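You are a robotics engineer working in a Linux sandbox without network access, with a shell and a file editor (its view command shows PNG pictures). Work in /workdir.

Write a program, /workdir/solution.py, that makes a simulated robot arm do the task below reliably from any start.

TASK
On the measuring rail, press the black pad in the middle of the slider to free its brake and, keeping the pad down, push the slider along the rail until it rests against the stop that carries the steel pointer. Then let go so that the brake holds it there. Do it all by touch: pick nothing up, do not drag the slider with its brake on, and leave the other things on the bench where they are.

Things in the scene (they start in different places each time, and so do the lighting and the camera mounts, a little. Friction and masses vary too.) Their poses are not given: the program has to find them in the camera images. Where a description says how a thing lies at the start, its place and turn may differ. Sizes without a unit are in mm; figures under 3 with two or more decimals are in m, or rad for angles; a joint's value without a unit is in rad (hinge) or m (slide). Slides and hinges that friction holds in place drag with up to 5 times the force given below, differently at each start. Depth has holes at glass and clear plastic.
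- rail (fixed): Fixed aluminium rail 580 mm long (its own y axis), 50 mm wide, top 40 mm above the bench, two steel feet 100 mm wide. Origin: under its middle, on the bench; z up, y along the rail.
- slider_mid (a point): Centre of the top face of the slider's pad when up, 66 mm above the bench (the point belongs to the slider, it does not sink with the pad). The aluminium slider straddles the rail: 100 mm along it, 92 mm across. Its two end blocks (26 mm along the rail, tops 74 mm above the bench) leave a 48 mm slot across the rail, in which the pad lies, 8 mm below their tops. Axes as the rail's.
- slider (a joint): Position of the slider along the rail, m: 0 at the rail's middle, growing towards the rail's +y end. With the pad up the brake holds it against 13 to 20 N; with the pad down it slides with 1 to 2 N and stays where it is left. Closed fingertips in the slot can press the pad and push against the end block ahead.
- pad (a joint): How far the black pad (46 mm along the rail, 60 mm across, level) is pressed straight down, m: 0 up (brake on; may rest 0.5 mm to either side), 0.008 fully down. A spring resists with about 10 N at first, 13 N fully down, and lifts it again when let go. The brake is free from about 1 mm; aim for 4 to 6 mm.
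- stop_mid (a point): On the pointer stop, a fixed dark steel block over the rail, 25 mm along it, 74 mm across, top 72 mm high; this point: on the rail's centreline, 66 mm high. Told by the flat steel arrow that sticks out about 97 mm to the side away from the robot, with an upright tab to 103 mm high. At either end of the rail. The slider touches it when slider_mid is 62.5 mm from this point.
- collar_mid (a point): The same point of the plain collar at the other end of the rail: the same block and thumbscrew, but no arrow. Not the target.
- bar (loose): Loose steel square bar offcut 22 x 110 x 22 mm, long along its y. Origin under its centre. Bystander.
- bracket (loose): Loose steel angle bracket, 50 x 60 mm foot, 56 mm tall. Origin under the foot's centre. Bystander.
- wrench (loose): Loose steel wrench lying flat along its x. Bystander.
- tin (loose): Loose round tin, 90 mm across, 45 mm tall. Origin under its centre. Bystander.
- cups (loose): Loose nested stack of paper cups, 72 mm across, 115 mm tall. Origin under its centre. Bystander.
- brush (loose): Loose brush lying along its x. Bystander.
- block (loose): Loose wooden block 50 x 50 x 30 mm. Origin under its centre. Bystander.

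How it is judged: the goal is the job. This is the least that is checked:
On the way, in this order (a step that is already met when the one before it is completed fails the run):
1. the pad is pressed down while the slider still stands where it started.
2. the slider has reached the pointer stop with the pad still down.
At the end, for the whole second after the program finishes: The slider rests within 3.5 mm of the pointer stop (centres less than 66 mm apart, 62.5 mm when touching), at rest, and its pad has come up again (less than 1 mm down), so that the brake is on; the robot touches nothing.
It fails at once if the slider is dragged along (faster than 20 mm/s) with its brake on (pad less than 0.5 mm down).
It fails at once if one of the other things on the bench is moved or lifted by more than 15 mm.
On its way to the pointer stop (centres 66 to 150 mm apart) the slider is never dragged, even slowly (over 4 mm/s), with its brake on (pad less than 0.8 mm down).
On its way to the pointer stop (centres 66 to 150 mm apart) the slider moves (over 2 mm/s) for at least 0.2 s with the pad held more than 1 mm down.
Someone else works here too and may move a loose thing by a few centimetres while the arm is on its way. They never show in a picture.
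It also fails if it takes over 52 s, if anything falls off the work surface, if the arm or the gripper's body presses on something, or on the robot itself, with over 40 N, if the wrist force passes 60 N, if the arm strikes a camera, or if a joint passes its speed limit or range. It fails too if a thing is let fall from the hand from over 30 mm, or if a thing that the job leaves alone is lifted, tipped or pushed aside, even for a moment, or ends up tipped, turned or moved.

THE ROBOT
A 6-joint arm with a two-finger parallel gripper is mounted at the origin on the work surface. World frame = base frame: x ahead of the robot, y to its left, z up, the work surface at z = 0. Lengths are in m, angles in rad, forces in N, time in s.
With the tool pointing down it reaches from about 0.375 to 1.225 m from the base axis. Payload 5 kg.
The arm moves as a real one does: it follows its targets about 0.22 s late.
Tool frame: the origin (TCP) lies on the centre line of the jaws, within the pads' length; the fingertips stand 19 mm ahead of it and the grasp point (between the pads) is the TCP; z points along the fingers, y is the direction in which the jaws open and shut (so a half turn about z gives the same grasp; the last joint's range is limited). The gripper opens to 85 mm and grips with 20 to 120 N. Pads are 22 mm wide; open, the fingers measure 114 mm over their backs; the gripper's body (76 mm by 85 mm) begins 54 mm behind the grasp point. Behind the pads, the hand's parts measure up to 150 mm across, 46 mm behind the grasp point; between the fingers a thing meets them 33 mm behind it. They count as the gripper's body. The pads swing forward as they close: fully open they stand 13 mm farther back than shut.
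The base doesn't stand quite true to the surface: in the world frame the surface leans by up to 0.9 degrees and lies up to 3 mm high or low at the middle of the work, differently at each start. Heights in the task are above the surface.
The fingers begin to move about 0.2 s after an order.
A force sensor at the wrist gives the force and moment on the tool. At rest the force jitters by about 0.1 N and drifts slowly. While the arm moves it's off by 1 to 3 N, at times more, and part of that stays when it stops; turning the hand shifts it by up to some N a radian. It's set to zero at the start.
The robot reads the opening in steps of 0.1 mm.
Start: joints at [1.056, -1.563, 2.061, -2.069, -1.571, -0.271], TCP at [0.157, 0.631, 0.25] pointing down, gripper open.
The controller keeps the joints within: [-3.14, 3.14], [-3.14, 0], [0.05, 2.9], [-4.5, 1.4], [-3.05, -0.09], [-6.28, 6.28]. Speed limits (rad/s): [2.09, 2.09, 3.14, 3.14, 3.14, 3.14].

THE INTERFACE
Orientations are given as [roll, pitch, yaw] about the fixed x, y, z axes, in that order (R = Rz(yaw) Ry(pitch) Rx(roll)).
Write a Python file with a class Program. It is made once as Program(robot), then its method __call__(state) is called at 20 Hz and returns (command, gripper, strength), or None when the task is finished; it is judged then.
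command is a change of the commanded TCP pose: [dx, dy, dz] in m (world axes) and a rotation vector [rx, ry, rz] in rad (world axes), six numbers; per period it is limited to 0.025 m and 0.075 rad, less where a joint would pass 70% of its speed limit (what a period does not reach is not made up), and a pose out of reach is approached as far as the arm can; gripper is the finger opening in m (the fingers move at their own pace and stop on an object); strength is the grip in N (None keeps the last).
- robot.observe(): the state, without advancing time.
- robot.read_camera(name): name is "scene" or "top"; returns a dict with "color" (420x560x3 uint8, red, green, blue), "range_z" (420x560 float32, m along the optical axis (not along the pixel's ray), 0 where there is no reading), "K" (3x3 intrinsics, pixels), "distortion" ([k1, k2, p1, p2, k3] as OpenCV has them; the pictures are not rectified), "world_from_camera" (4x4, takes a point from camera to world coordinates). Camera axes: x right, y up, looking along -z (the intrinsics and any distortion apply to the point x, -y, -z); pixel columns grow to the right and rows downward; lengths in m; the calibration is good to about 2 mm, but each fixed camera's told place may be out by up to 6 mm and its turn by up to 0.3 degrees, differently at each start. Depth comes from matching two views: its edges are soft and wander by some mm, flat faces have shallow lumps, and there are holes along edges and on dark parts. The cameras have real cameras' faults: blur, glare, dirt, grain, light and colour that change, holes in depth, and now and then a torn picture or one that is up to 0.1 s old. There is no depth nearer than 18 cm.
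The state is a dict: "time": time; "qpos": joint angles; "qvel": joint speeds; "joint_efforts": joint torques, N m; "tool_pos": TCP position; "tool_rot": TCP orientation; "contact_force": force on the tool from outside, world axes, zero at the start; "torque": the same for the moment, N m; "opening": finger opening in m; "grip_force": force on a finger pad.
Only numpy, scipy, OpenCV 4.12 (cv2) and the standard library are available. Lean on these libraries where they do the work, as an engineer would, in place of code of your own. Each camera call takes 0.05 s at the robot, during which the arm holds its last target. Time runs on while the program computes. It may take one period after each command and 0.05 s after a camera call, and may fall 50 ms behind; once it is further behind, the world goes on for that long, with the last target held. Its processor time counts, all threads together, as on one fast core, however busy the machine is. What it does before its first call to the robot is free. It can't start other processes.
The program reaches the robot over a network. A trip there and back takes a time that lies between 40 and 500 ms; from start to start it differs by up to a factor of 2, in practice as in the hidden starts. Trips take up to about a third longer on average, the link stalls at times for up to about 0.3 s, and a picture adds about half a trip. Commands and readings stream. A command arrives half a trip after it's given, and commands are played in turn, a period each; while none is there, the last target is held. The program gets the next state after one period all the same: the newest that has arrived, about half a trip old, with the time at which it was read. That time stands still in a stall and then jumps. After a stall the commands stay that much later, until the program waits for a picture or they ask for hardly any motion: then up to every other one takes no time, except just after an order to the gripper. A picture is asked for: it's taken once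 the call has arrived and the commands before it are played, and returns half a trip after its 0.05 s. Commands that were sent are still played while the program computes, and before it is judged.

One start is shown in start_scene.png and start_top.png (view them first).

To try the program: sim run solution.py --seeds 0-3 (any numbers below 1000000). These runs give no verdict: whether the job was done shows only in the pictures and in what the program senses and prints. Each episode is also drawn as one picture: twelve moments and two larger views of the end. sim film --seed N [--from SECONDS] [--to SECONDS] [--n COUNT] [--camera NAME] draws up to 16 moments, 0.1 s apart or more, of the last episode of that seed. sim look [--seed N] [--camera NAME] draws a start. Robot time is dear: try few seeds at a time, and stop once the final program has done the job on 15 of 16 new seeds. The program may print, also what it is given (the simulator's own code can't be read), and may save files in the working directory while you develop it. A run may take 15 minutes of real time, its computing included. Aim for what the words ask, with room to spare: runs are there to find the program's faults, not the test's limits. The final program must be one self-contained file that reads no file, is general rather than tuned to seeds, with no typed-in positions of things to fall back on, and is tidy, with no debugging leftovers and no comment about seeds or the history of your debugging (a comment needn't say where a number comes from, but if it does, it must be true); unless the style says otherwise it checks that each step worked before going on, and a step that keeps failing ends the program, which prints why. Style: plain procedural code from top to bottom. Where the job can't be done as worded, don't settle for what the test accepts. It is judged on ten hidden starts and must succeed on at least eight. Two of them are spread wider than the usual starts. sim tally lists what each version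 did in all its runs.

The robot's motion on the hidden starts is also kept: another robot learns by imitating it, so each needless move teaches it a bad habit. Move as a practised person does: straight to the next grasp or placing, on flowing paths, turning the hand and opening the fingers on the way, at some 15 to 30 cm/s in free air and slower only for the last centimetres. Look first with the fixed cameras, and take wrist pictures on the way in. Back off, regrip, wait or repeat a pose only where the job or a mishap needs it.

View /workdir/start_scene.png

View /workdir/start_top.png

```bash
cd /workdir; ls -la; sim --help; sim run --help; sim look --help; sim film --help; nproc; python -c "import matplotlib; print(1)"
```

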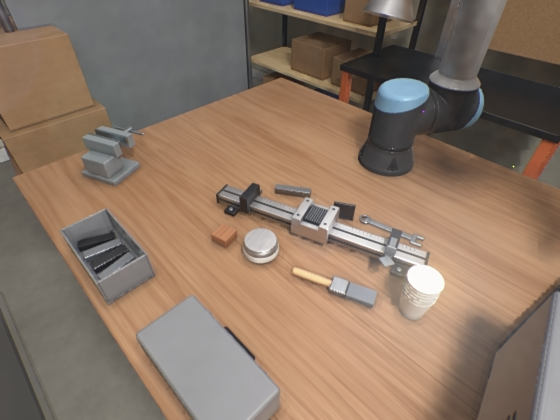

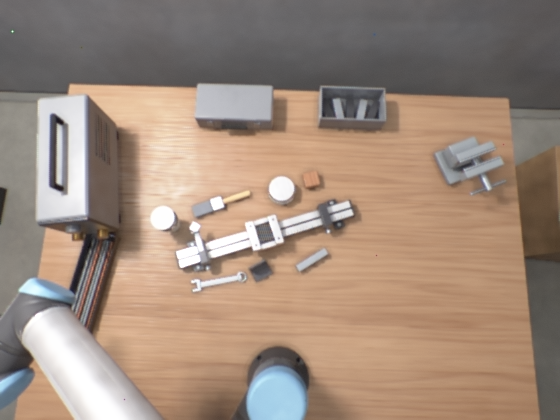

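```text
total 536
drwxr-xr-x  3 agent agent   4096 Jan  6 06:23 .
drwxr-xr-x 23 root  root    4096 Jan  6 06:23 ..
drwxr-xr-x  2 agent agent   4096 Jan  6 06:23 pics
-rw-r--r--  1 agent agent 276869 Jan  1  1970 start_scene.png
-rw-r--r--  1 agent agent 257116 Jan  1  1970 start_top.png
usage: sim [-h] {run,look,film,tally} ...

positional arguments:
  {run,look,film,tally}

options:
  -h, --help            show this help message and exit
usage: sim run [-h] [--seeds SEEDS] [--film] program

positional arguments:
  program

options:
  -h, --help     show this help message and exit
  --seeds SEEDS
  --film
usage: sim look [-h] [--seed SEED] [--camera CAMERA]

options:
  -h, --help       show this help message and exit
  --seed SEED
  --camera CAMERA
usage: sim film [-h] [--seed SEED] [--from START] [--to STOP] [--n N]
                [--camera CAMERA]

options:
  -h, --help       show this help message and exit
  --seed SEED
  --from START
  --to STOP
  --n N
  --camera CAMERA
4
Traceback (most recent call last):
  File "<string>", line 1, in <module>
    import matplotlib; print(1)
    ^^^^^^^^^^^^^^^^^
ModuleNotFoundError: No module named 'matplotlib'
```

```bash
cd /workdir; mkdir -p data; cat > cap.py <<'E'
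import numpy as np, pickle, time, os
class Program:
    def __init__(s, robot): s.r=robot
    def __call__(s, st):
        out={'state':st,'top':[], 'scene':[]}
        for i in range(3):
            for c in ('top','scene'):
                out[c].append(s.r.read_camera(c)); print(c, s.r.observe()['time'])
        n=len(os.listdir('data'))
        pickle.dump(out,open('data/%d_%d.pkl'%(time.time()*1000,os.getpid()),'wb'))
        print(st)
        return None
E
for s in 0 1 2 3; do sim run cap.py --seeds $s; f=$(ls -t data/*_*.pkl | head -1); mv $f data/s$s.pkl; done; ls data pics
```

```text
seed 0: ran (2.28 s)
  peaks (forces smoothed over 0.04 s; joint_speed as a share of its limit): {'wrist_N': 0.03, 'joint_speed': 0.0}
  printed:
    top 0.1167
    scene 0.2583
    top 0.45
    scene 0.6167
    top 0.7917
    scene 0.9417
    {'time': 0.0, 'qpos': array([ 1.05598334, -1.56330911,  2.06123171, -2.06879379, -1.57080003,
           -0.27104347]), 'qvel': array([ 1.06240068e-03, -5.42082469e-04, -2.08242011e-03, -7.87795031e-04,
           -1.68361168e-03,  8.54923026e-05]), 'joint_efforts': array([ 5.46023625e-02, -4.26532915e+01, -4.13148892e+01, -4.11695251e+00,
           -1.44831593e-02,  7.09112041e-03]), 'tool_pos': array([0.15691531, 0.63077438, 0.2503314 ]), 'tool_rot': array([ 3.14156904e+00, -7.11517872e-05,  1.32702682e+00]), 'contact_force': array([0., 0., 0.]), 'torque': array([-7.63415985e-05, -1.07415068e-03,  6.49764917e-04]), 'grip_force': 0.0, 'opening': 0.085384}
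1 run
seed 1: ran (2.81 s)
  peaks (forces smoothed over 0.04 s; joint_speed as a share of its limit): {'wrist_N': 0.03, 'joint_speed': 0.0}
  printed:
    top 0.175
    scene 0.4333
    top 0.7
    scene 0.9333
    top 1.1833
    scene 1.45
    {'time': 0.0, 'qpos': array([ 1.0560036 , -1.56329056,  2.06120375, -2.06881384, -1.5707942 ,
           -0.27098983]), 'qvel': array([-0.00046112,  0.00022751, -0.00210793,  0.00067261,  0.00072722,
            0.00186307]), 'joint_efforts': array([-6.66037125e-01, -4.16329061e+01, -4.16153632e+01, -4.14295280e+00,
           -7.37448754e-03,  1.63937089e-02]), 'tool_pos': array([0.15691194, 0.63079741, 0.25033956]), 'tool_rot': array([ 3.14156678e+00, -1.01075879e-04,  1.32699344e+00]), 'contact_force': array([0., 0., 0.]), 'torque': array([0.01245002, 0.00829953, 0.0046913 ]), 'grip_force': 0.0, 'opening': 0.085384}
1 run
seed 2: ran (2.67 s)
  peaks (forces smoothed over 0.04 s; joint_speed as a share of its limit): {'wrist_N': 0.04, 'joint_speed': 0.0}
  printed:
    top 0.25
    scene 0.45
    top 0.6583
    scene 0.8917
    top 1.1
    scene 1.3083
    {'time': 0.0, 'qpos': array([ 1.05603082, -1.56328985,  2.06121679, -2.06879557, -1.57081628,
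           -0.27097377]), 'qvel': array([-0.00105599, -0.00079615,  0.00044564,  0.00119205,  0.00015481,
           -0.00140246]), 'joint_efforts': array([ 2.28755186e-01, -4.29301260e+01, -4.12426060e+01, -4.11069281e+00,
           -9.41276948e-03, -1.27121959e-02]), 'tool_pos': array([0.15689407, 0.6307883 , 0.25032882]), 'tool_rot': array([ 3.14155408e+00, -6.43256307e-05,  1.32700459e+00]), 'contact_force': array([0., 0., 0.]), 'torque': array([-0.00019112,  0.00180872,  0.00136394]), 'grip_force': 0.0, 'opening': 0.085384}
1 run
seed 3: ran (2.37 s)
  peaks (forces smoothed over 0.04 s; joint_speed as a share of its limit): {'wrist_N': 0.03, 'joint_speed': 0.0}
  printed:
    top 0.1333
    scene 0.325
    top 0.4833
    scene 0.6583
    top 0.8417
    scene 1.025
    {'time': 0.0, 'qpos': array([ 1.05601108, -1.5632935 ,  2.06119645, -2.06879783, -1.57076706,
           -0.27100035]), 'qvel': array([-1.04840733e-03,  9.21106464e-04,  1.32664344e-05,  1.13094202e-03,
           -1.24589868e-03, -1.06209268e-03]), 'joint_efforts': array([ 8.15511469e-01, -4.30080215e+01, -4.12280525e+01, -4.08921651e+00,
            2.69697713e-02, -2.62293204e-03]), 'tool_pos': array([0.15690054, 0.63080171, 0.25034402]), 'tool_rot': array([-3.14159083e+00, -1.02786691e-04,  1.32701143e+00]), 'contact_force': array([0., 0., 0.]), 'torque': array([-0.00980121,  0.00153514,  0.00747171]), 'grip_force': 0.0, 'opening': 0.085384}
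1 run
data:
s0.pkl
s1.pkl
s2.pkl
s3.pkl

pics:
```

```bash
cd /workdir; for s in $(seq 4 15); do sim run cap.py --seeds $s >/dev/null; f=$(ls -t data/*_*.pkl | head -1); mv $f data/s$s.pkl; done; ls data pics .; cat > v.py <<'E'
import pickle,numpy as np,cv2
np.set_printoptions(precision=4,suppress=True)
ims=[]
for s in range(16):
    d=pickle.load(open(f'data/s{s}.pkl','rb'))
    if s<2:
        for c in ('top','scene'):
            f=d[c][0];print(c,f['K'],f['distortion'],f['world_from_camera'],sep='\n')
    ims.append(d['top'][0]['color'][100:380,70:490,::-1])
cv2.imwrite('a.png',np.vstack([np.hstack(ims[i*4:i*4+4]) for i in range(4)]))
E
python v.py
```

View /workdir/a.png

```text
.:
cap.py
data
pics
start_scene.png
start_top.png

data:
s0.pkl
s1.pkl
s10.pkl
s11.pkl
s12.pkl
s13.pkl
s14.pkl
s15.pkl
s2.pkl
s3.pkl
s4.pkl
s5.pkl
s6.pkl
s7.pkl
s8.pkl
s9.pkl

pics:
top
[[379.9337   0.     279.43  ]
 [  0.     379.435  208.17  ]
 [  0.       0.       1.    ]]
[-0.0513  0.063  -0.0003  0.0013 -0.0217]
[[-0.0241  0.9766 -0.2139  0.271 ]
 [-0.9997 -0.0258 -0.0052 -0.0185]
 [-0.0106  0.2137  0.9769  1.2469]
 [ 0.      0.      0.      1.    ]]
scene
[[342.4925   0.     279.115 ]
 [  0.     342.0987 208.6513]
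 [  0.       0.       1.    ]]
[-0.0547  0.0615  0.0004  0.0008 -0.0205]
[[-0.7224 -0.4779  0.4998  0.9747]
 [ 0.6913 -0.5141  0.5078  0.4715]
 [ 0.0143  0.7123  0.7017  0.7099]
 [ 0.      0.      0.      1.    ]]
top
[[379.9337   0.     279.43  ]
 [  0.     379.435  208.17  ]
 [  0.       0.       1.    ]]
[-0.0513  0.063  -0.0003  0.0013 -0.0217]
[[-0.0386  0.9771 -0.2092  0.2689]
 [-0.9992 -0.0395 -0.0001  0.0035]
 [-0.0084  0.2091  0.9779  1.2684]
 [ 0.      0.      0.      1.    ]]
scene
[[342.4925   0.     279.115 ]
 [  0.     342.0987 208.6513]
 [  0.       0.       1.    ]]
[-0.0547  0.0615  0.0004  0.0008 -0.0205]
[[-0.6966 -0.4833  0.5303  0.9855]
 [ 0.7173 -0.4839  0.5013  0.4566]
 [ 0.0143  0.7296  0.6838  0.6588]
 [ 0.      0.      0.      1.    ]]
```

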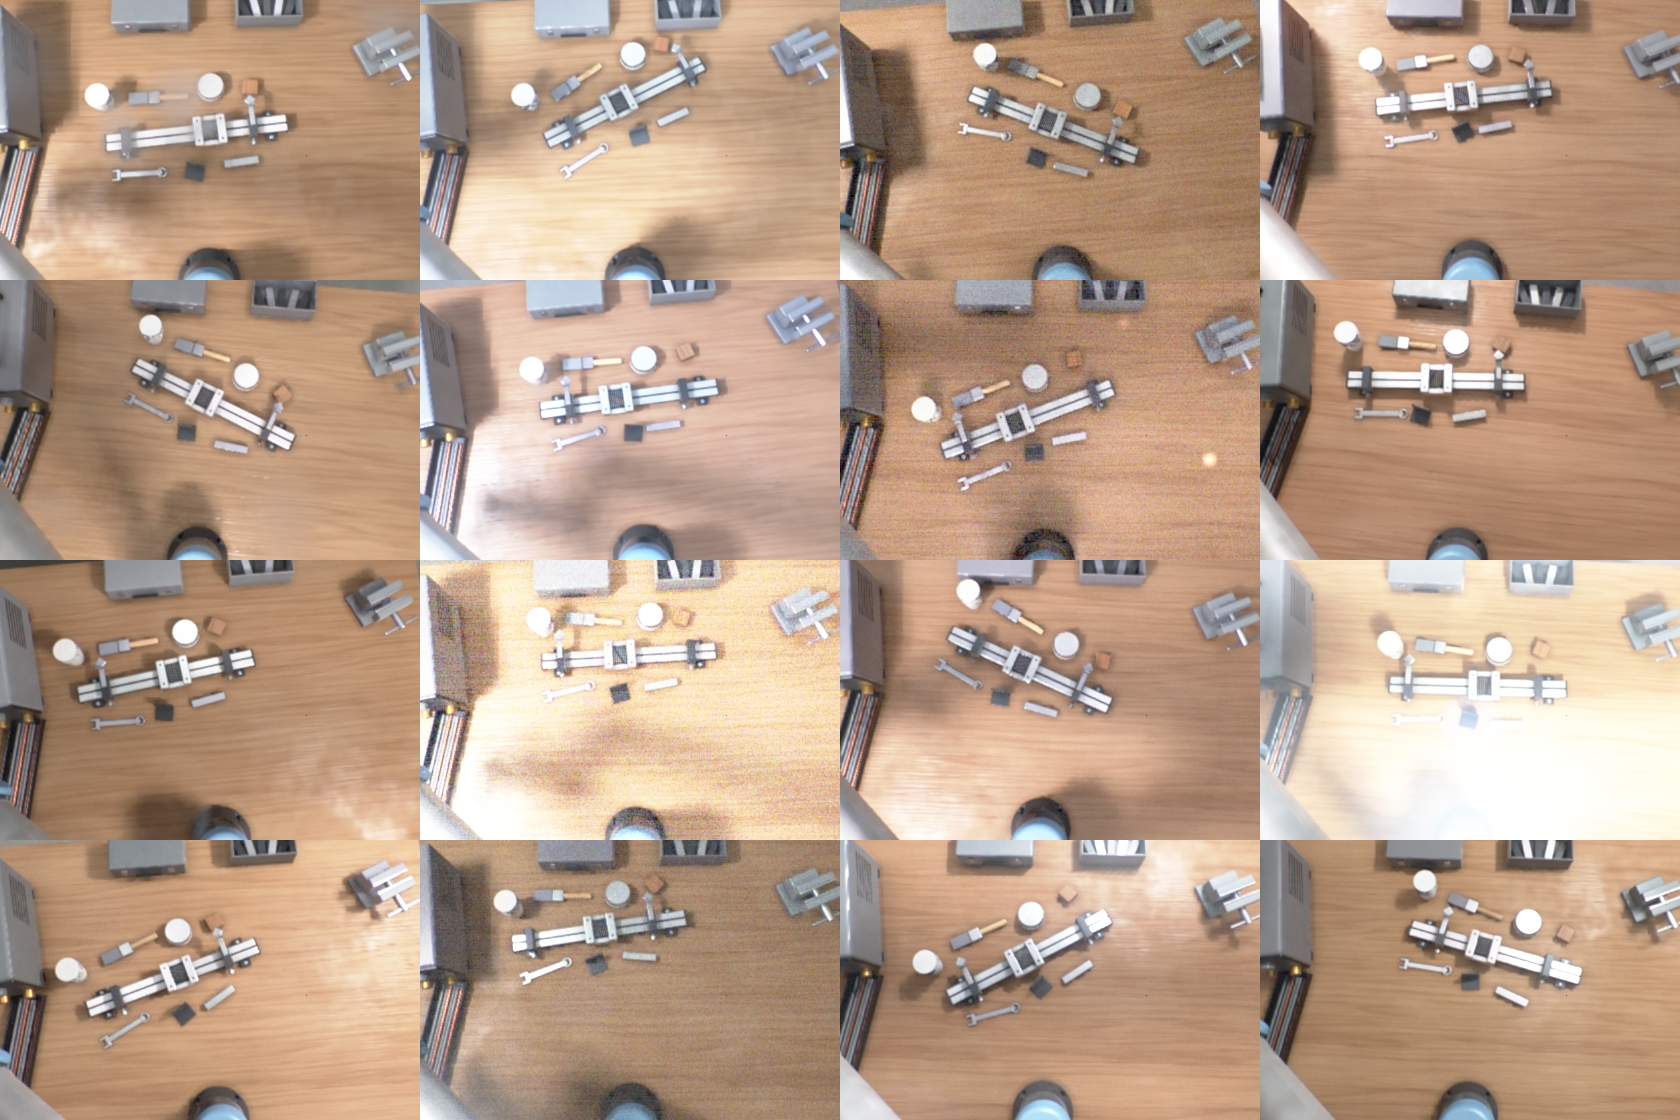

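```bash
cd /workdir; cat > v2.py <<'E'
import pickle,numpy as np,cv2,sys
def cloud(f):
    h,w=f['range_z'].shape
    u,v=np.meshgrid(np.arange(w),np.arange(h))
    n=cv2.undistortPoints(np.stack([u,v],-1).reshape(-1,1,2).astype(np.float32),f['K'],np.array(f['distortion'])).reshape(h,w,2)
    z=f['range_z'];T=f['world_from_camera']
    return np.stack([n[...,0]*z,-n[...,1]*z,-z],-1)@T[:3,:3].T+T[:3,3]
rows=[]
for s in map(int,sys.argv[1:]):
    d=pickle.load(open(f'data/s{s}.pkl','rb'));r=[]
    for c,(y0,x0) in (('top',(140,150)),('scene',(160,190))):
        f=d[c][0];P=cloud(f)
        H=cv2.applyColorMap(np.clip((P[...,2]+.01)/.12*255,0,255).astype(np.uint8),cv2.COLORMAP_TURBO);H[f['range_z']==0]=0
        for I in (f['color'][...,::-1],H):
            r.append(cv2.resize(I[y0:y0+160,x0:x0+250],None,fx=2,fy=2,interpolation=cv2.INTER_NEAREST))
    rows.append(np.hstack(r))
cv2.imwrite('a.png',np.vstack(rows))
E
python v2.py 0 6 9 11
```

View /workdir/a.png

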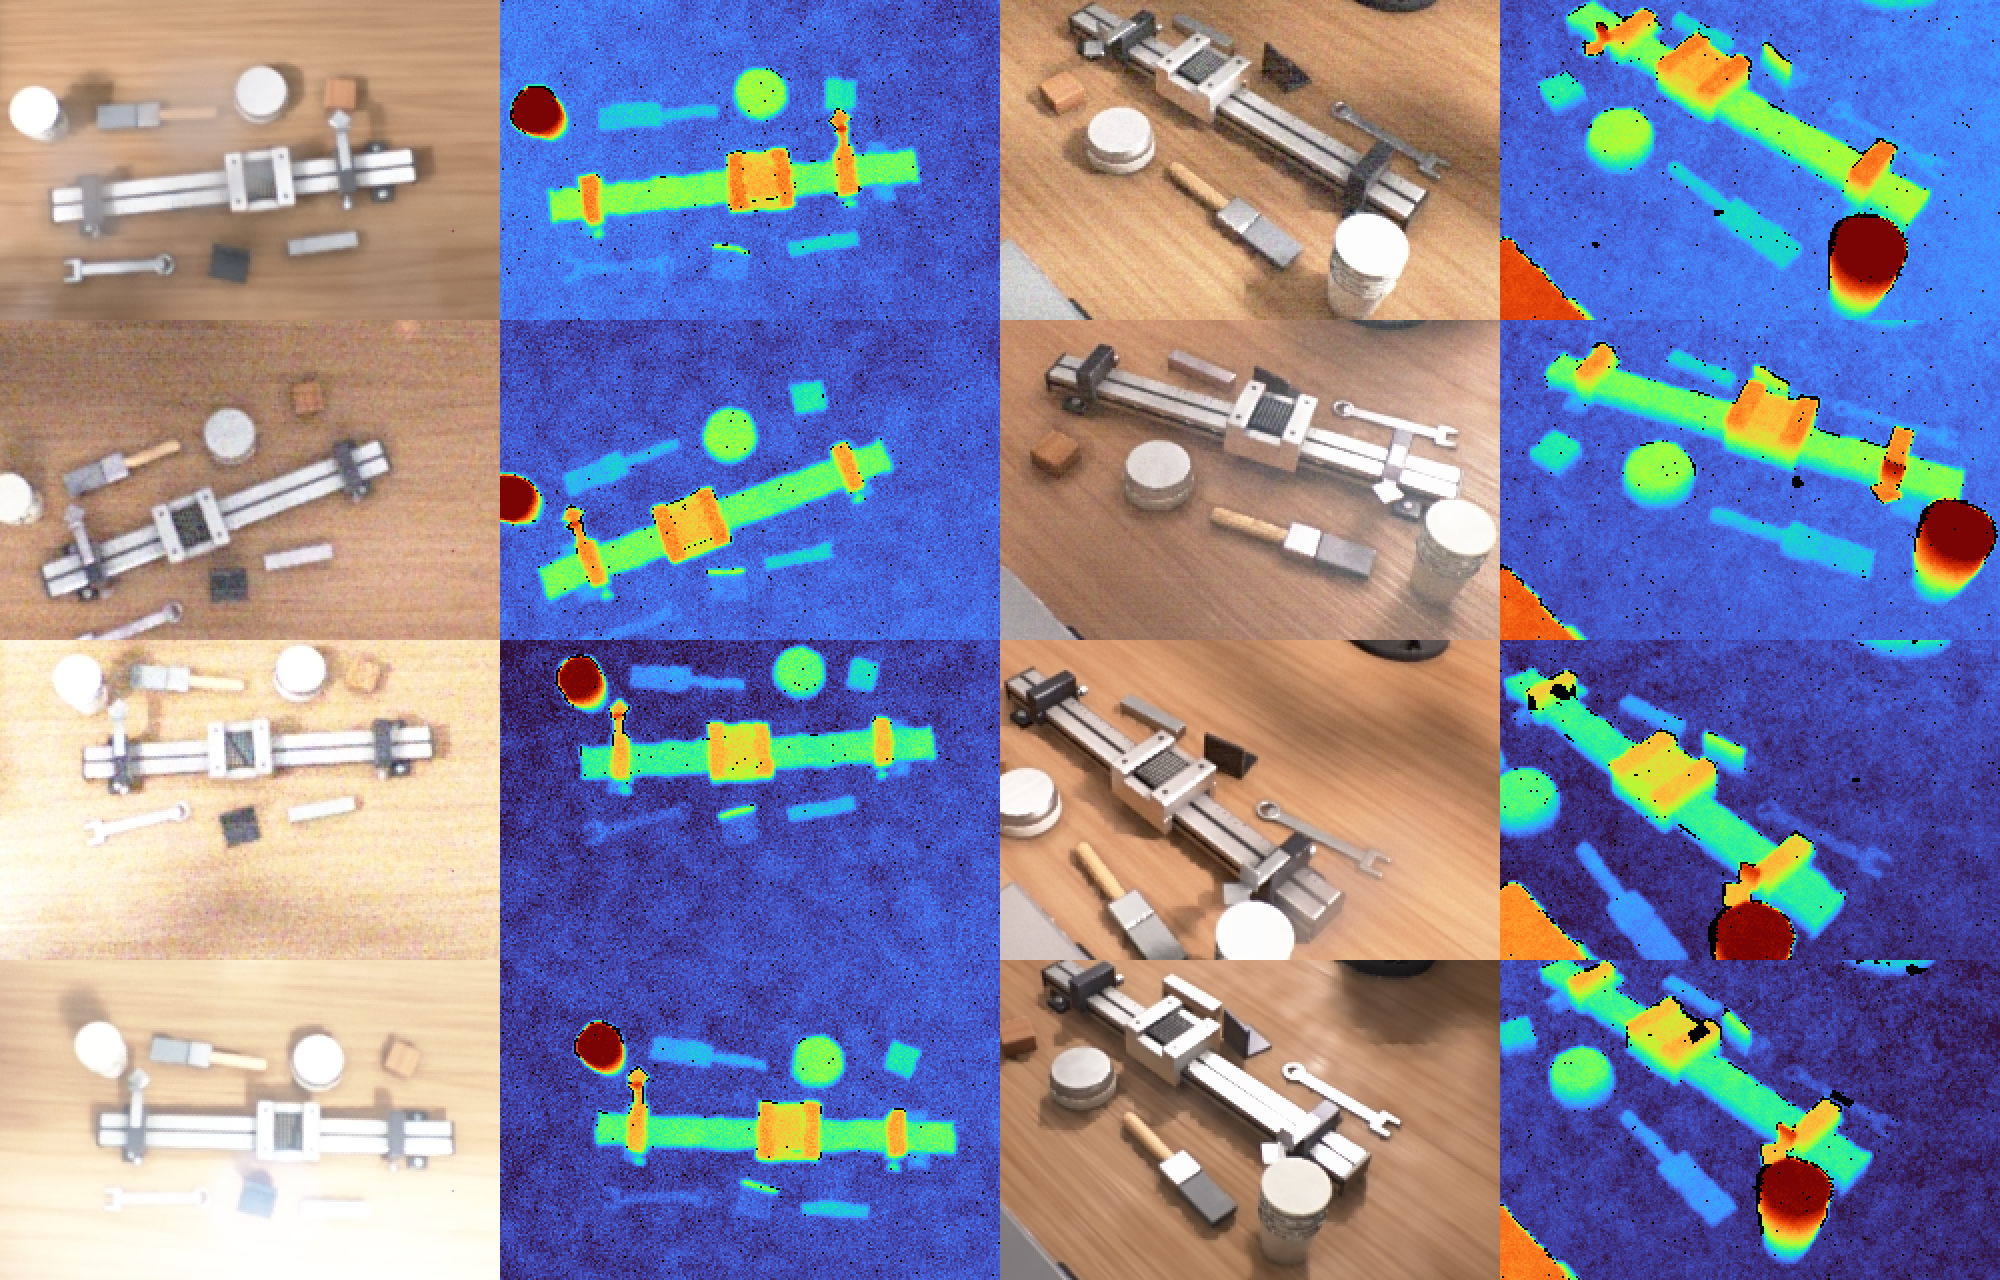

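```bash
cd /workdir; cat > per.py <<'E'
import cv2
import numpy as np
from scipy.ndimage import uniform_filter1d
from scipy.optimize import least_squares

RAIL_LENGTH, RAIL_WIDTH, RAIL_TOP = 0.580, 0.050, 0.040
SLIDER_LENGTH, SLIDER_WIDTH, PAD_TOP = 0.100, 0.092, 0.066
BLOCK_LENGTH, BLOCK_TOP = 0.026, 0.074
STOP_LENGTH, STOP_WIDTH, STOP_TOP = 0.025, 0.074, 0.072
TOUCHING = (SLIDER_LENGTH + STOP_LENGTH) / 2


def take_points(robot, name):
    """World points of one depth picture, within the arm's reach and near the bench."""
    shot = robot.read_camera(name)
    rows, cols = np.nonzero(shot["range_z"] > 0)
    depth = shot["range_z"][rows, cols]
    pixels = np.column_stack([cols, rows]).astype(np.float32)[:, None]
    rays = cv2.undistortPoints(pixels, np.asarray(shot["K"]), np.asarray(shot["distortion"]))[:, 0]
    local = np.column_stack([rays[:, 0] * depth, -rays[:, 1] * depth, -depth])
    pose = np.asarray(shot["world_from_camera"])
    points = local @ pose[:3, :3].T + pose[:3, 3]
    x, y, z = points.T
    return points[(x > 0.15) & (x < 1.0) & (abs(y) < 0.6) & (z > -0.04) & (z < 0.16)]


def level(points):
    """Fit the bench plane z = a x + b y + c. Returns it and the points with z above it."""
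    sample = points[::11]
    basis = np.column_stack([sample[:, :2], np.ones(len(sample))])
    plane = np.zeros(3)
    for band in (0.025, 0.012, 0.006, 0.005):
        on = abs(sample[:, 2] - basis @ plane) < band
        plane = np.linalg.lstsq(basis[on], sample[on, 2], rcond=None)[0]
    levelled = points.copy()
    levelled[:, 2] -= points[:, :2] @ plane[:2] + plane[2]
    return plane, levelled


def rail_axes(heading):
    """Unit vectors along and across a rail of this heading, as rows."""
    c, s = np.cos(heading), np.sin(heading)
    return np.array([[c, s], [s, -c]])


def band_count(values, width, grid):
    """How many values lie within a band of this width round each place of a regular grid."""
    step = grid[1] - grid[0]
    counts = np.histogram(values, len(grid), (grid[0] - step / 2, grid[-1] + step / 2))[0]
    size = int(round(width / step)) | 1
    return uniform_filter1d(counts.astype(float), size, mode="constant") * size


def search_rail(points):
    """Rough layout from an overhead view: x, y, heading and the slider's and both blocks' places."""
    grid = np.arange(-1.2, 1.2, 0.002)
    tops = points[abs(points[:, 2] - RAIL_TOP) < 0.007, :2]
    best = -np.inf
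    for angle in np.radians(np.arange(0, 180, 1.5)):
        across = tops @ rail_axes(angle)[1]
        score = 2 * band_count(across, RAIL_WIDTH, grid) - band_count(across, 2 * RAIL_WIDTH, grid)
        if score.max() > best:
            best, heading, side = score.max(), angle, grid[score.argmax()]
    axes = rail_axes(heading)
    along, across = axes @ points[:, :2].T
    height = points[:, 2]
    on_line = abs(across - side) < 0.4 * RAIL_WIDTH
    raised = on_line & (height > 0.03) & (height < 0.085)
    middle = grid[band_count(along[raised], RAIL_LENGTH, grid).argmax()]
    high = along[raised & (height > 0.057) & (abs(along - middle) < RAIL_LENGTH / 2)] - middle
    slider = grid[band_count(high, SLIDER_LENGTH, grid).argmax()]
    clear = SLIDER_LENGTH / 2 + 0.004
    low_end = grid[band_count(high[high < slider - clear], STOP_LENGTH, grid).argmax()]
    high_end = grid[band_count(high[high > slider + clear], STOP_LENGTH, grid).argmax()]
    return np.array([*(np.array([middle, side]) @ axes), heading, slider, low_end, high_end])


def surface_distance(layout, points):
    """Signed distance of each point from the rail, slider and blocks, modelled as boxes."""
    along, across = rail_axes(layout[2]) @ (points[:, :2] - layout[:2]).T
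    slider, low_end, high_end = layout[3:]
    block = (SLIDER_LENGTH - BLOCK_LENGTH) / 2
    boxes = np.array([(0.0, RAIL_LENGTH, RAIL_WIDTH, RAIL_TOP),
                      (slider, SLIDER_LENGTH, SLIDER_WIDTH, PAD_TOP),
                      (slider - block, BLOCK_LENGTH, SLIDER_WIDTH, BLOCK_TOP),
                      (slider + block, BLOCK_LENGTH, SLIDER_WIDTH, BLOCK_TOP),
                      (low_end, STOP_LENGTH, STOP_WIDTH, STOP_TOP),
                      (high_end, STOP_LENGTH, STOP_WIDTH, STOP_TOP)])
    place, length, width, top = boxes.T[:, :, None]
    out = np.array([abs(along - place) - length / 2, abs(across) - width / 2, points[:, 2] - top])
    return (np.sqrt((np.maximum(out, 0) ** 2).sum(0)) + np.minimum(out.max(0), 0)).min(0)


def fit_rail(points, layout):
    """Refine a layout on one camera's points. Returns it and the share of points it explains."""
    points = points[(points[:, 2] > 0.022) & (points[:, 2] < 0.085)]
    for reach, scale in ((0.020, 0.004), (0.009, 0.002)):
        points = points[surface_distance(layout, points) < reach]
        layout = least_squares(surface_distance, layout, args=(points,), loss="soft_l1", f_scale=scale,
                               x_scale=[1, 1, 5, 1, 1, 1], ftol=1e-4, max_nfev=12).x
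    return layout, np.mean(abs(surface_distance(layout, points)) < 0.004)


def arrow_score(points, layout, place):
    """Near 1 if a narrow raised strip runs from the block at this place away from the robot."""
    axes = rail_axes(layout[2])
    along, across = axes @ (points[:, :2] - layout[:2]).T
    across = across * np.sign(axes[1] @ layout[:2])
    raised = (points[:, 2] > 0.055) & (points[:, 2] < 0.11)
    offset = abs(along - place)
    bins = np.linspace(0.045, 0.115, 11)
    strip = np.histogram(across[raised & (offset < 0.010)], bins)[0] > 0
    flanks = np.histogram(across[raised & (offset > 0.022) & (offset < 0.032)], bins)[0] > 0
    return np.mean(strip & ~flanks)
E
cat > t.py <<'E'
from per import *
import pickle,time,sys
np.set_printoptions(precision=1,suppress=True,linewidth=200)
class R:
    def __init__(s,d,i): s.d=d;s.i=i
    def read_camera(s,n): return s.d[n][s.i]
D=[]
for s in range(16):
  d=pickle.load(open(f'data/s{s}.pkl','rb'))
  for i in range(2):
    t=time.process_time();r=R(d,i)
    pa,A=level(take_points(r,'top'));pb,B=level(take_points(r,'scene'));t1=time.process_time()
    g=search_rail(A);t2=time.process_time();a,qa=fit_rail(A,g);b,qb=fit_rail(B,a)
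    ax=rail_axes(a[2])
    sa=a[:2]+a[3]*ax[0];sb=b[:2]+b[3]*rail_axes(b[2])[0]
    dd=np.r_[ax@(sb-sa),(pb-pa)@[*sa,1],(b[4:]-b[3])-(a[4:]-a[3])]*1e3;D.append(dd)
    print(s,a[[0,1,3,4,5]]*1e3,'hd %.1f dh %.2f'%(np.degrees(a[2]),np.degrees(b[2]-a[2])),dd,'z %.1f slope %.2f %.2f'%(pa@[*sa,1]*1e3,np.degrees(pa[:2]@ax[0]),np.degrees(pb[:2]@ax[0])),'q %.2f %.2f'%(qa,qb),np.array([arrow_score(P,l,l[k]) for P,l in((A,a),(B,b)) for k in (4,5)]),'%.2f %.2f %.2f'%(t1-t,t2-t1,time.process_time()-t2))
print(np.mean(D,0),np.std(D,0))
E
OMP_NUM_THREADS=1 OPENBLAS_NUM_THREADS=1 python t.py
```

```text
0 [ 458.1   31.   -42.3 -177.8  225.9] hd 95.2 dh 0.11 [ -2.3 -11.    1.2   0.6   0.4] z 4.4 slope 0.55 0.71 q 0.86 0.93 [0.8 0.  0.5 0. ] 0.07 0.02 0.06
0 [ 458.3   31.   -42.3 -178.8  227.7] hd 95.2 dh 0.17 [ -2.7 -11.2   1.4   1.7  -1. ] z 4.3 slope 0.56 0.71 q 0.84 0.93 [0.8 0.  0.5 0. ] 0.07 0.02 0.06
1 [ 560.1   15.    25.7 -227.   198.5] hd 114.9 dh -0.04 [-10.2   2.5  -4.1  -0.9  -1. ] z -0.3 slope 0.57 0.39 q 0.85 0.95 [0.8 0.  0.6 0. ] 0.07 0.02 0.06
1 [ 560.3   16.1   23.7 -228.1  198.8] hd 114.9 dh 0.03 [-9.1  2.1 -4.1 -2.8 -3.9] z -0.4 slope 0.58 0.38 q 0.84 0.95 [0.7 0.  0.3 0. ] 0.06 0.02 0.06
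2 [ 486.4  -13.6   15.5 -195.5  215.4] hd 63.4 dh -0.00 [ -3.  -10.6  -6.5   3.7   0.6] z 0.9 slope 0.69 0.88 q 0.85 0.94 [0.8 0.  0.4 0. ] 0.07 0.03 0.06
2 [ 485.6  -14.5   17.8 -195.4  217. ] hd 63.2 dh 0.11 [ -3.9 -10.1  -6.5   5.4   1.3] z 0.9 slope 0.70 0.89 q 0.85 0.93 [0.8 0.  0.3 0.1] 0.06 0.02 0.05
3 [ 551.5   34.5    7.9 -222.9  197.8] hd 97.4 dh 0.09 [ 4.8  1.5 -6.   0.8  0.4] z 4.4 slope -0.05 0.03 q 0.85 0.95 [0.7 0.  0.4 0. ] 0.06 0.02 0.06
3 [ 551.8   33.9    9.1 -221.6  199.2] hd 97.4 dh 0.25 [ 4.   1.7 -6.  -0.   0.7] z 4.3 slope -0.05 0.03 q 0.85 0.94 [0.7 0.  0.4 0. ] 0.06 0.02 0.06
4 [ 489.6   -2.    25.5 -200.8  193.2] hd 68.0 dh 0.55 [1.9 0.4 4.2 2.1 1.4] z 2.4 slope -0.40 -0.34 q 0.83 0.93 [0.7 0.  0.5 0. ] 0.08 0.03 0.09
4 [ 489.6   -2.6   26.2 -199.2  195.1] hd 67.9 dh 0.66 [ 1.4 -0.   4.1  0.4  0.6] z 2.5 slope -0.42 -0.33 q 0.84 0.93 [0.7 0.  0.1 0. ] 0.07 0.03 0.07
5 [ 494.8   -3.1   42.1 -177.8  197.2] hd 92.0 dh 0.31 [-1.8  2.7  5.3  2.9 -2.6] z -1.5 slope 0.79 0.61 q 0.86 0.94 [0.  0.8 0.  0.7] 0.07 0.04 0.06
5 [ 494.7   -5.6   43.8 -174.7  198.7] hd 92.1 dh 0.38 [-1.6  3.1  5.3  1.4 -2.4] z -1.5 slope 0.78 0.62 q 0.86 0.94 [0.  0.8 0.  0.8] 0.09 0.04 0.07
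6 [ 439.4   54.1   43.3 -224.9  209.7] hd 111.4 dh 0.14 [-1.2  5.9  1.5  3.5  0.2] z 3.2 slope 0.13 0.32 q 0.87 0.93 [0.  0.7 0.  0.7] 0.08 0.04 0.08
6 [ 438.9   54.3   43.  -225.4  209. ] hd 111.4 dh 0.00 [-1.5  6.1  1.4  3.2  2. ] z 3.3 slope 0.13 0.32 q 0.85 0.94 [0.  0.8 0.  0.7] 0.06 0.02 0.06
7 [ 548.2  127.1   -4.3 -206.1  223.7] hd 95.0 dh -0.49 [ 2.5 -3.5  3.8  2.6  0.7] z 0.4 slope 0.60 0.74 q 0.86 0.95 [0.8 0.  0.5 0. ] 0.07 0.03 0.07
7 [ 548.5  126.3   -3.8 -204.6  223.6] hd 95.1 dh -0.59 [ 3.  -3.8  3.9  2.5  0.5] z 0.3 slope 0.59 0.76 q 0.85 0.96 [0.8 0.  0.5 0. ] 0.06 0.02 0.08
8 [ 524.3  127.3  -28.4 -207.5  197.1] hd 97.1 dh -0.02 [ 0.1  3.   1.1  4.  -1.2] z -2.3 slope -0.02 -0.27 q 0.84 0.95 [0.  0.8 0.  0.8] 0.07 0.03 0.08
8 [ 524.5  127.9  -29.7 -208.1  198.3] hd 97.2 dh -0.00 [ 0.9  2.8  1.   2.7 -3.9] z -2.2 slope -0.02 -0.27 q 0.86 0.96 [0.  0.8 0.  0.8] 0.07 0.03 0.07
9 [ 588.5   -3.2   29.7 -206.9  227.2] hd 90.8 dh 0.20 [  0.6 -11.2  -1.8  -0.   -2.1] z -2.8 slope -0.32 -0.06 q 0.83 0.94 [0.  0.7 0.  0.6] 0.07 0.03 0.07
9 [ 588.8   -3.3   30.6 -206.   228.5] hd 90.9 dh 0.09 [ -0.4 -11.3  -1.8   0.5  -2.4] z -2.8 slope -0.31 -0.06 q 0.83 0.94 [0.  0.7 0.  0.3] 0.07 0.03 0.07
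10 [ 511.6   55.9   22.1 -178.   181.1] hd 66.7 dh 0.17 [ 4.8 -1.  -4.3  0.6  1.1] z 6.5 slope 0.22 0.21 q 0.85 0.94 [0.8 0.  0.4 0. ] 0.06 0.02 0.07
10 [ 511.    54.9   23.9 -177.4  182.8] hd 66.7 dh 0.13 [ 4.1 -1.2 -4.4  1.3  1.2] z 6.5 slope 0.22 0.21 q 0.86 0.94 [0.8 0.  0.6 0. ] 0.06 0.02 0.06
11 [ 470.7  -18.9  -21.1 -194.7  226.4] hd 91.8 dh -0.09 [-1.9  3.  -3.2 -2.3 -0.5] z -0.2 slope -0.33 -0.33 q 0.83 0.93 [0.  0.8 0.  0.4] 0.06 0.02 0.06
11 [ 470.6  -18.6  -21.5 -196.   226.5] hd 91.8 dh -0.15 [-1.7  3.1 -3.3 -1.8 -1.1] z -0.1 slope -0.32 -0.32 q 0.86 0.92 [0.  0.7 0.  0.5] 0.06 0.02 0.05
12 [ 448.5  116.6  -21.  -183.   189.8] hd 106.8 dh -0.09 [-2.5 -3.8 -5.  -0.8 -1.6] z -1.8 slope -0.40 -0.75 q 0.85 0.94 [0.8 0.  0.7 0. ] 0.06 0.03 0.05
12 [ 449.1  116.3  -20.5 -182.2  189.8] hd 106.7 dh 0.05 [-2.7 -4.3 -4.9 -1.  -0.8] z -1.7 slope -0.40 -0.76 q 0.84 0.94 [0.8 0.  0.6 0. ] 0.06 0.02 0.07
13 [ 592.5  103.    -4.4 -175.7  228.8] hd 98.1 dh 0.10 [-2.7 -8.7 -6.3  1.1  0. ] z 5.3 slope 0.29 0.21 q 0.86 0.94 [0.8 0.  0.5 0. ] 0.06 0.02 0.06
13 [ 592.8  102.8   -4.8 -174.7  228.6] hd 98.1 dh 0.03 [-2.4 -9.3 -6.4 -0.5  0.3] z 5.3 slope 0.29 0.22 q 0.86 0.95 [0.8 0.  0.6 0. ] 0.06 0.02 0.06
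14 [ 486.7   58.1   19.9 -201.6  204.2] hd 119.0 dh -0.27 [-2.   0.1 -4.3  1.7 -0.1] z 1.6 slope -0.50 -0.26 q 0.84 0.93 [0.  0.8 0.  0.7] 0.06 0.02 0.06
14 [ 486.1   58.9   17.8 -201.8  203.8] hd 119.1 dh -0.32 [-1.2  0.2 -4.3  0.1 -1.1] z 1.7 slope -0.50 -0.26 q 0.85 0.94 [0.  0.8 0.  0.8] 0.06 0.02 0.06
15 [ 512.6  -68.8   41.5 -175.   185.1] hd 75.4 dh -0.19 [-6.  -4.1 -5.5  0.8  0.7] z -3.7 slope 0.77 0.90 q 0.86 0.94 [0.  0.8 0.  0.5] 0.05 0.02 0.05
15 [ 513.   -69.    41.5 -175.2  185.6] hd 75.5 dh -0.25 [-5.7 -4.6 -5.5  0.6 -0.6] z -3.6 slope 0.76 0.90 q 0.87 0.94 [0.  0.7 0.  0.4] 0.06 0.02 0.05
[-1.2 -2.2 -1.9  1.1 -0.4] [3.5 5.5 3.9 1.9 1.5]
```

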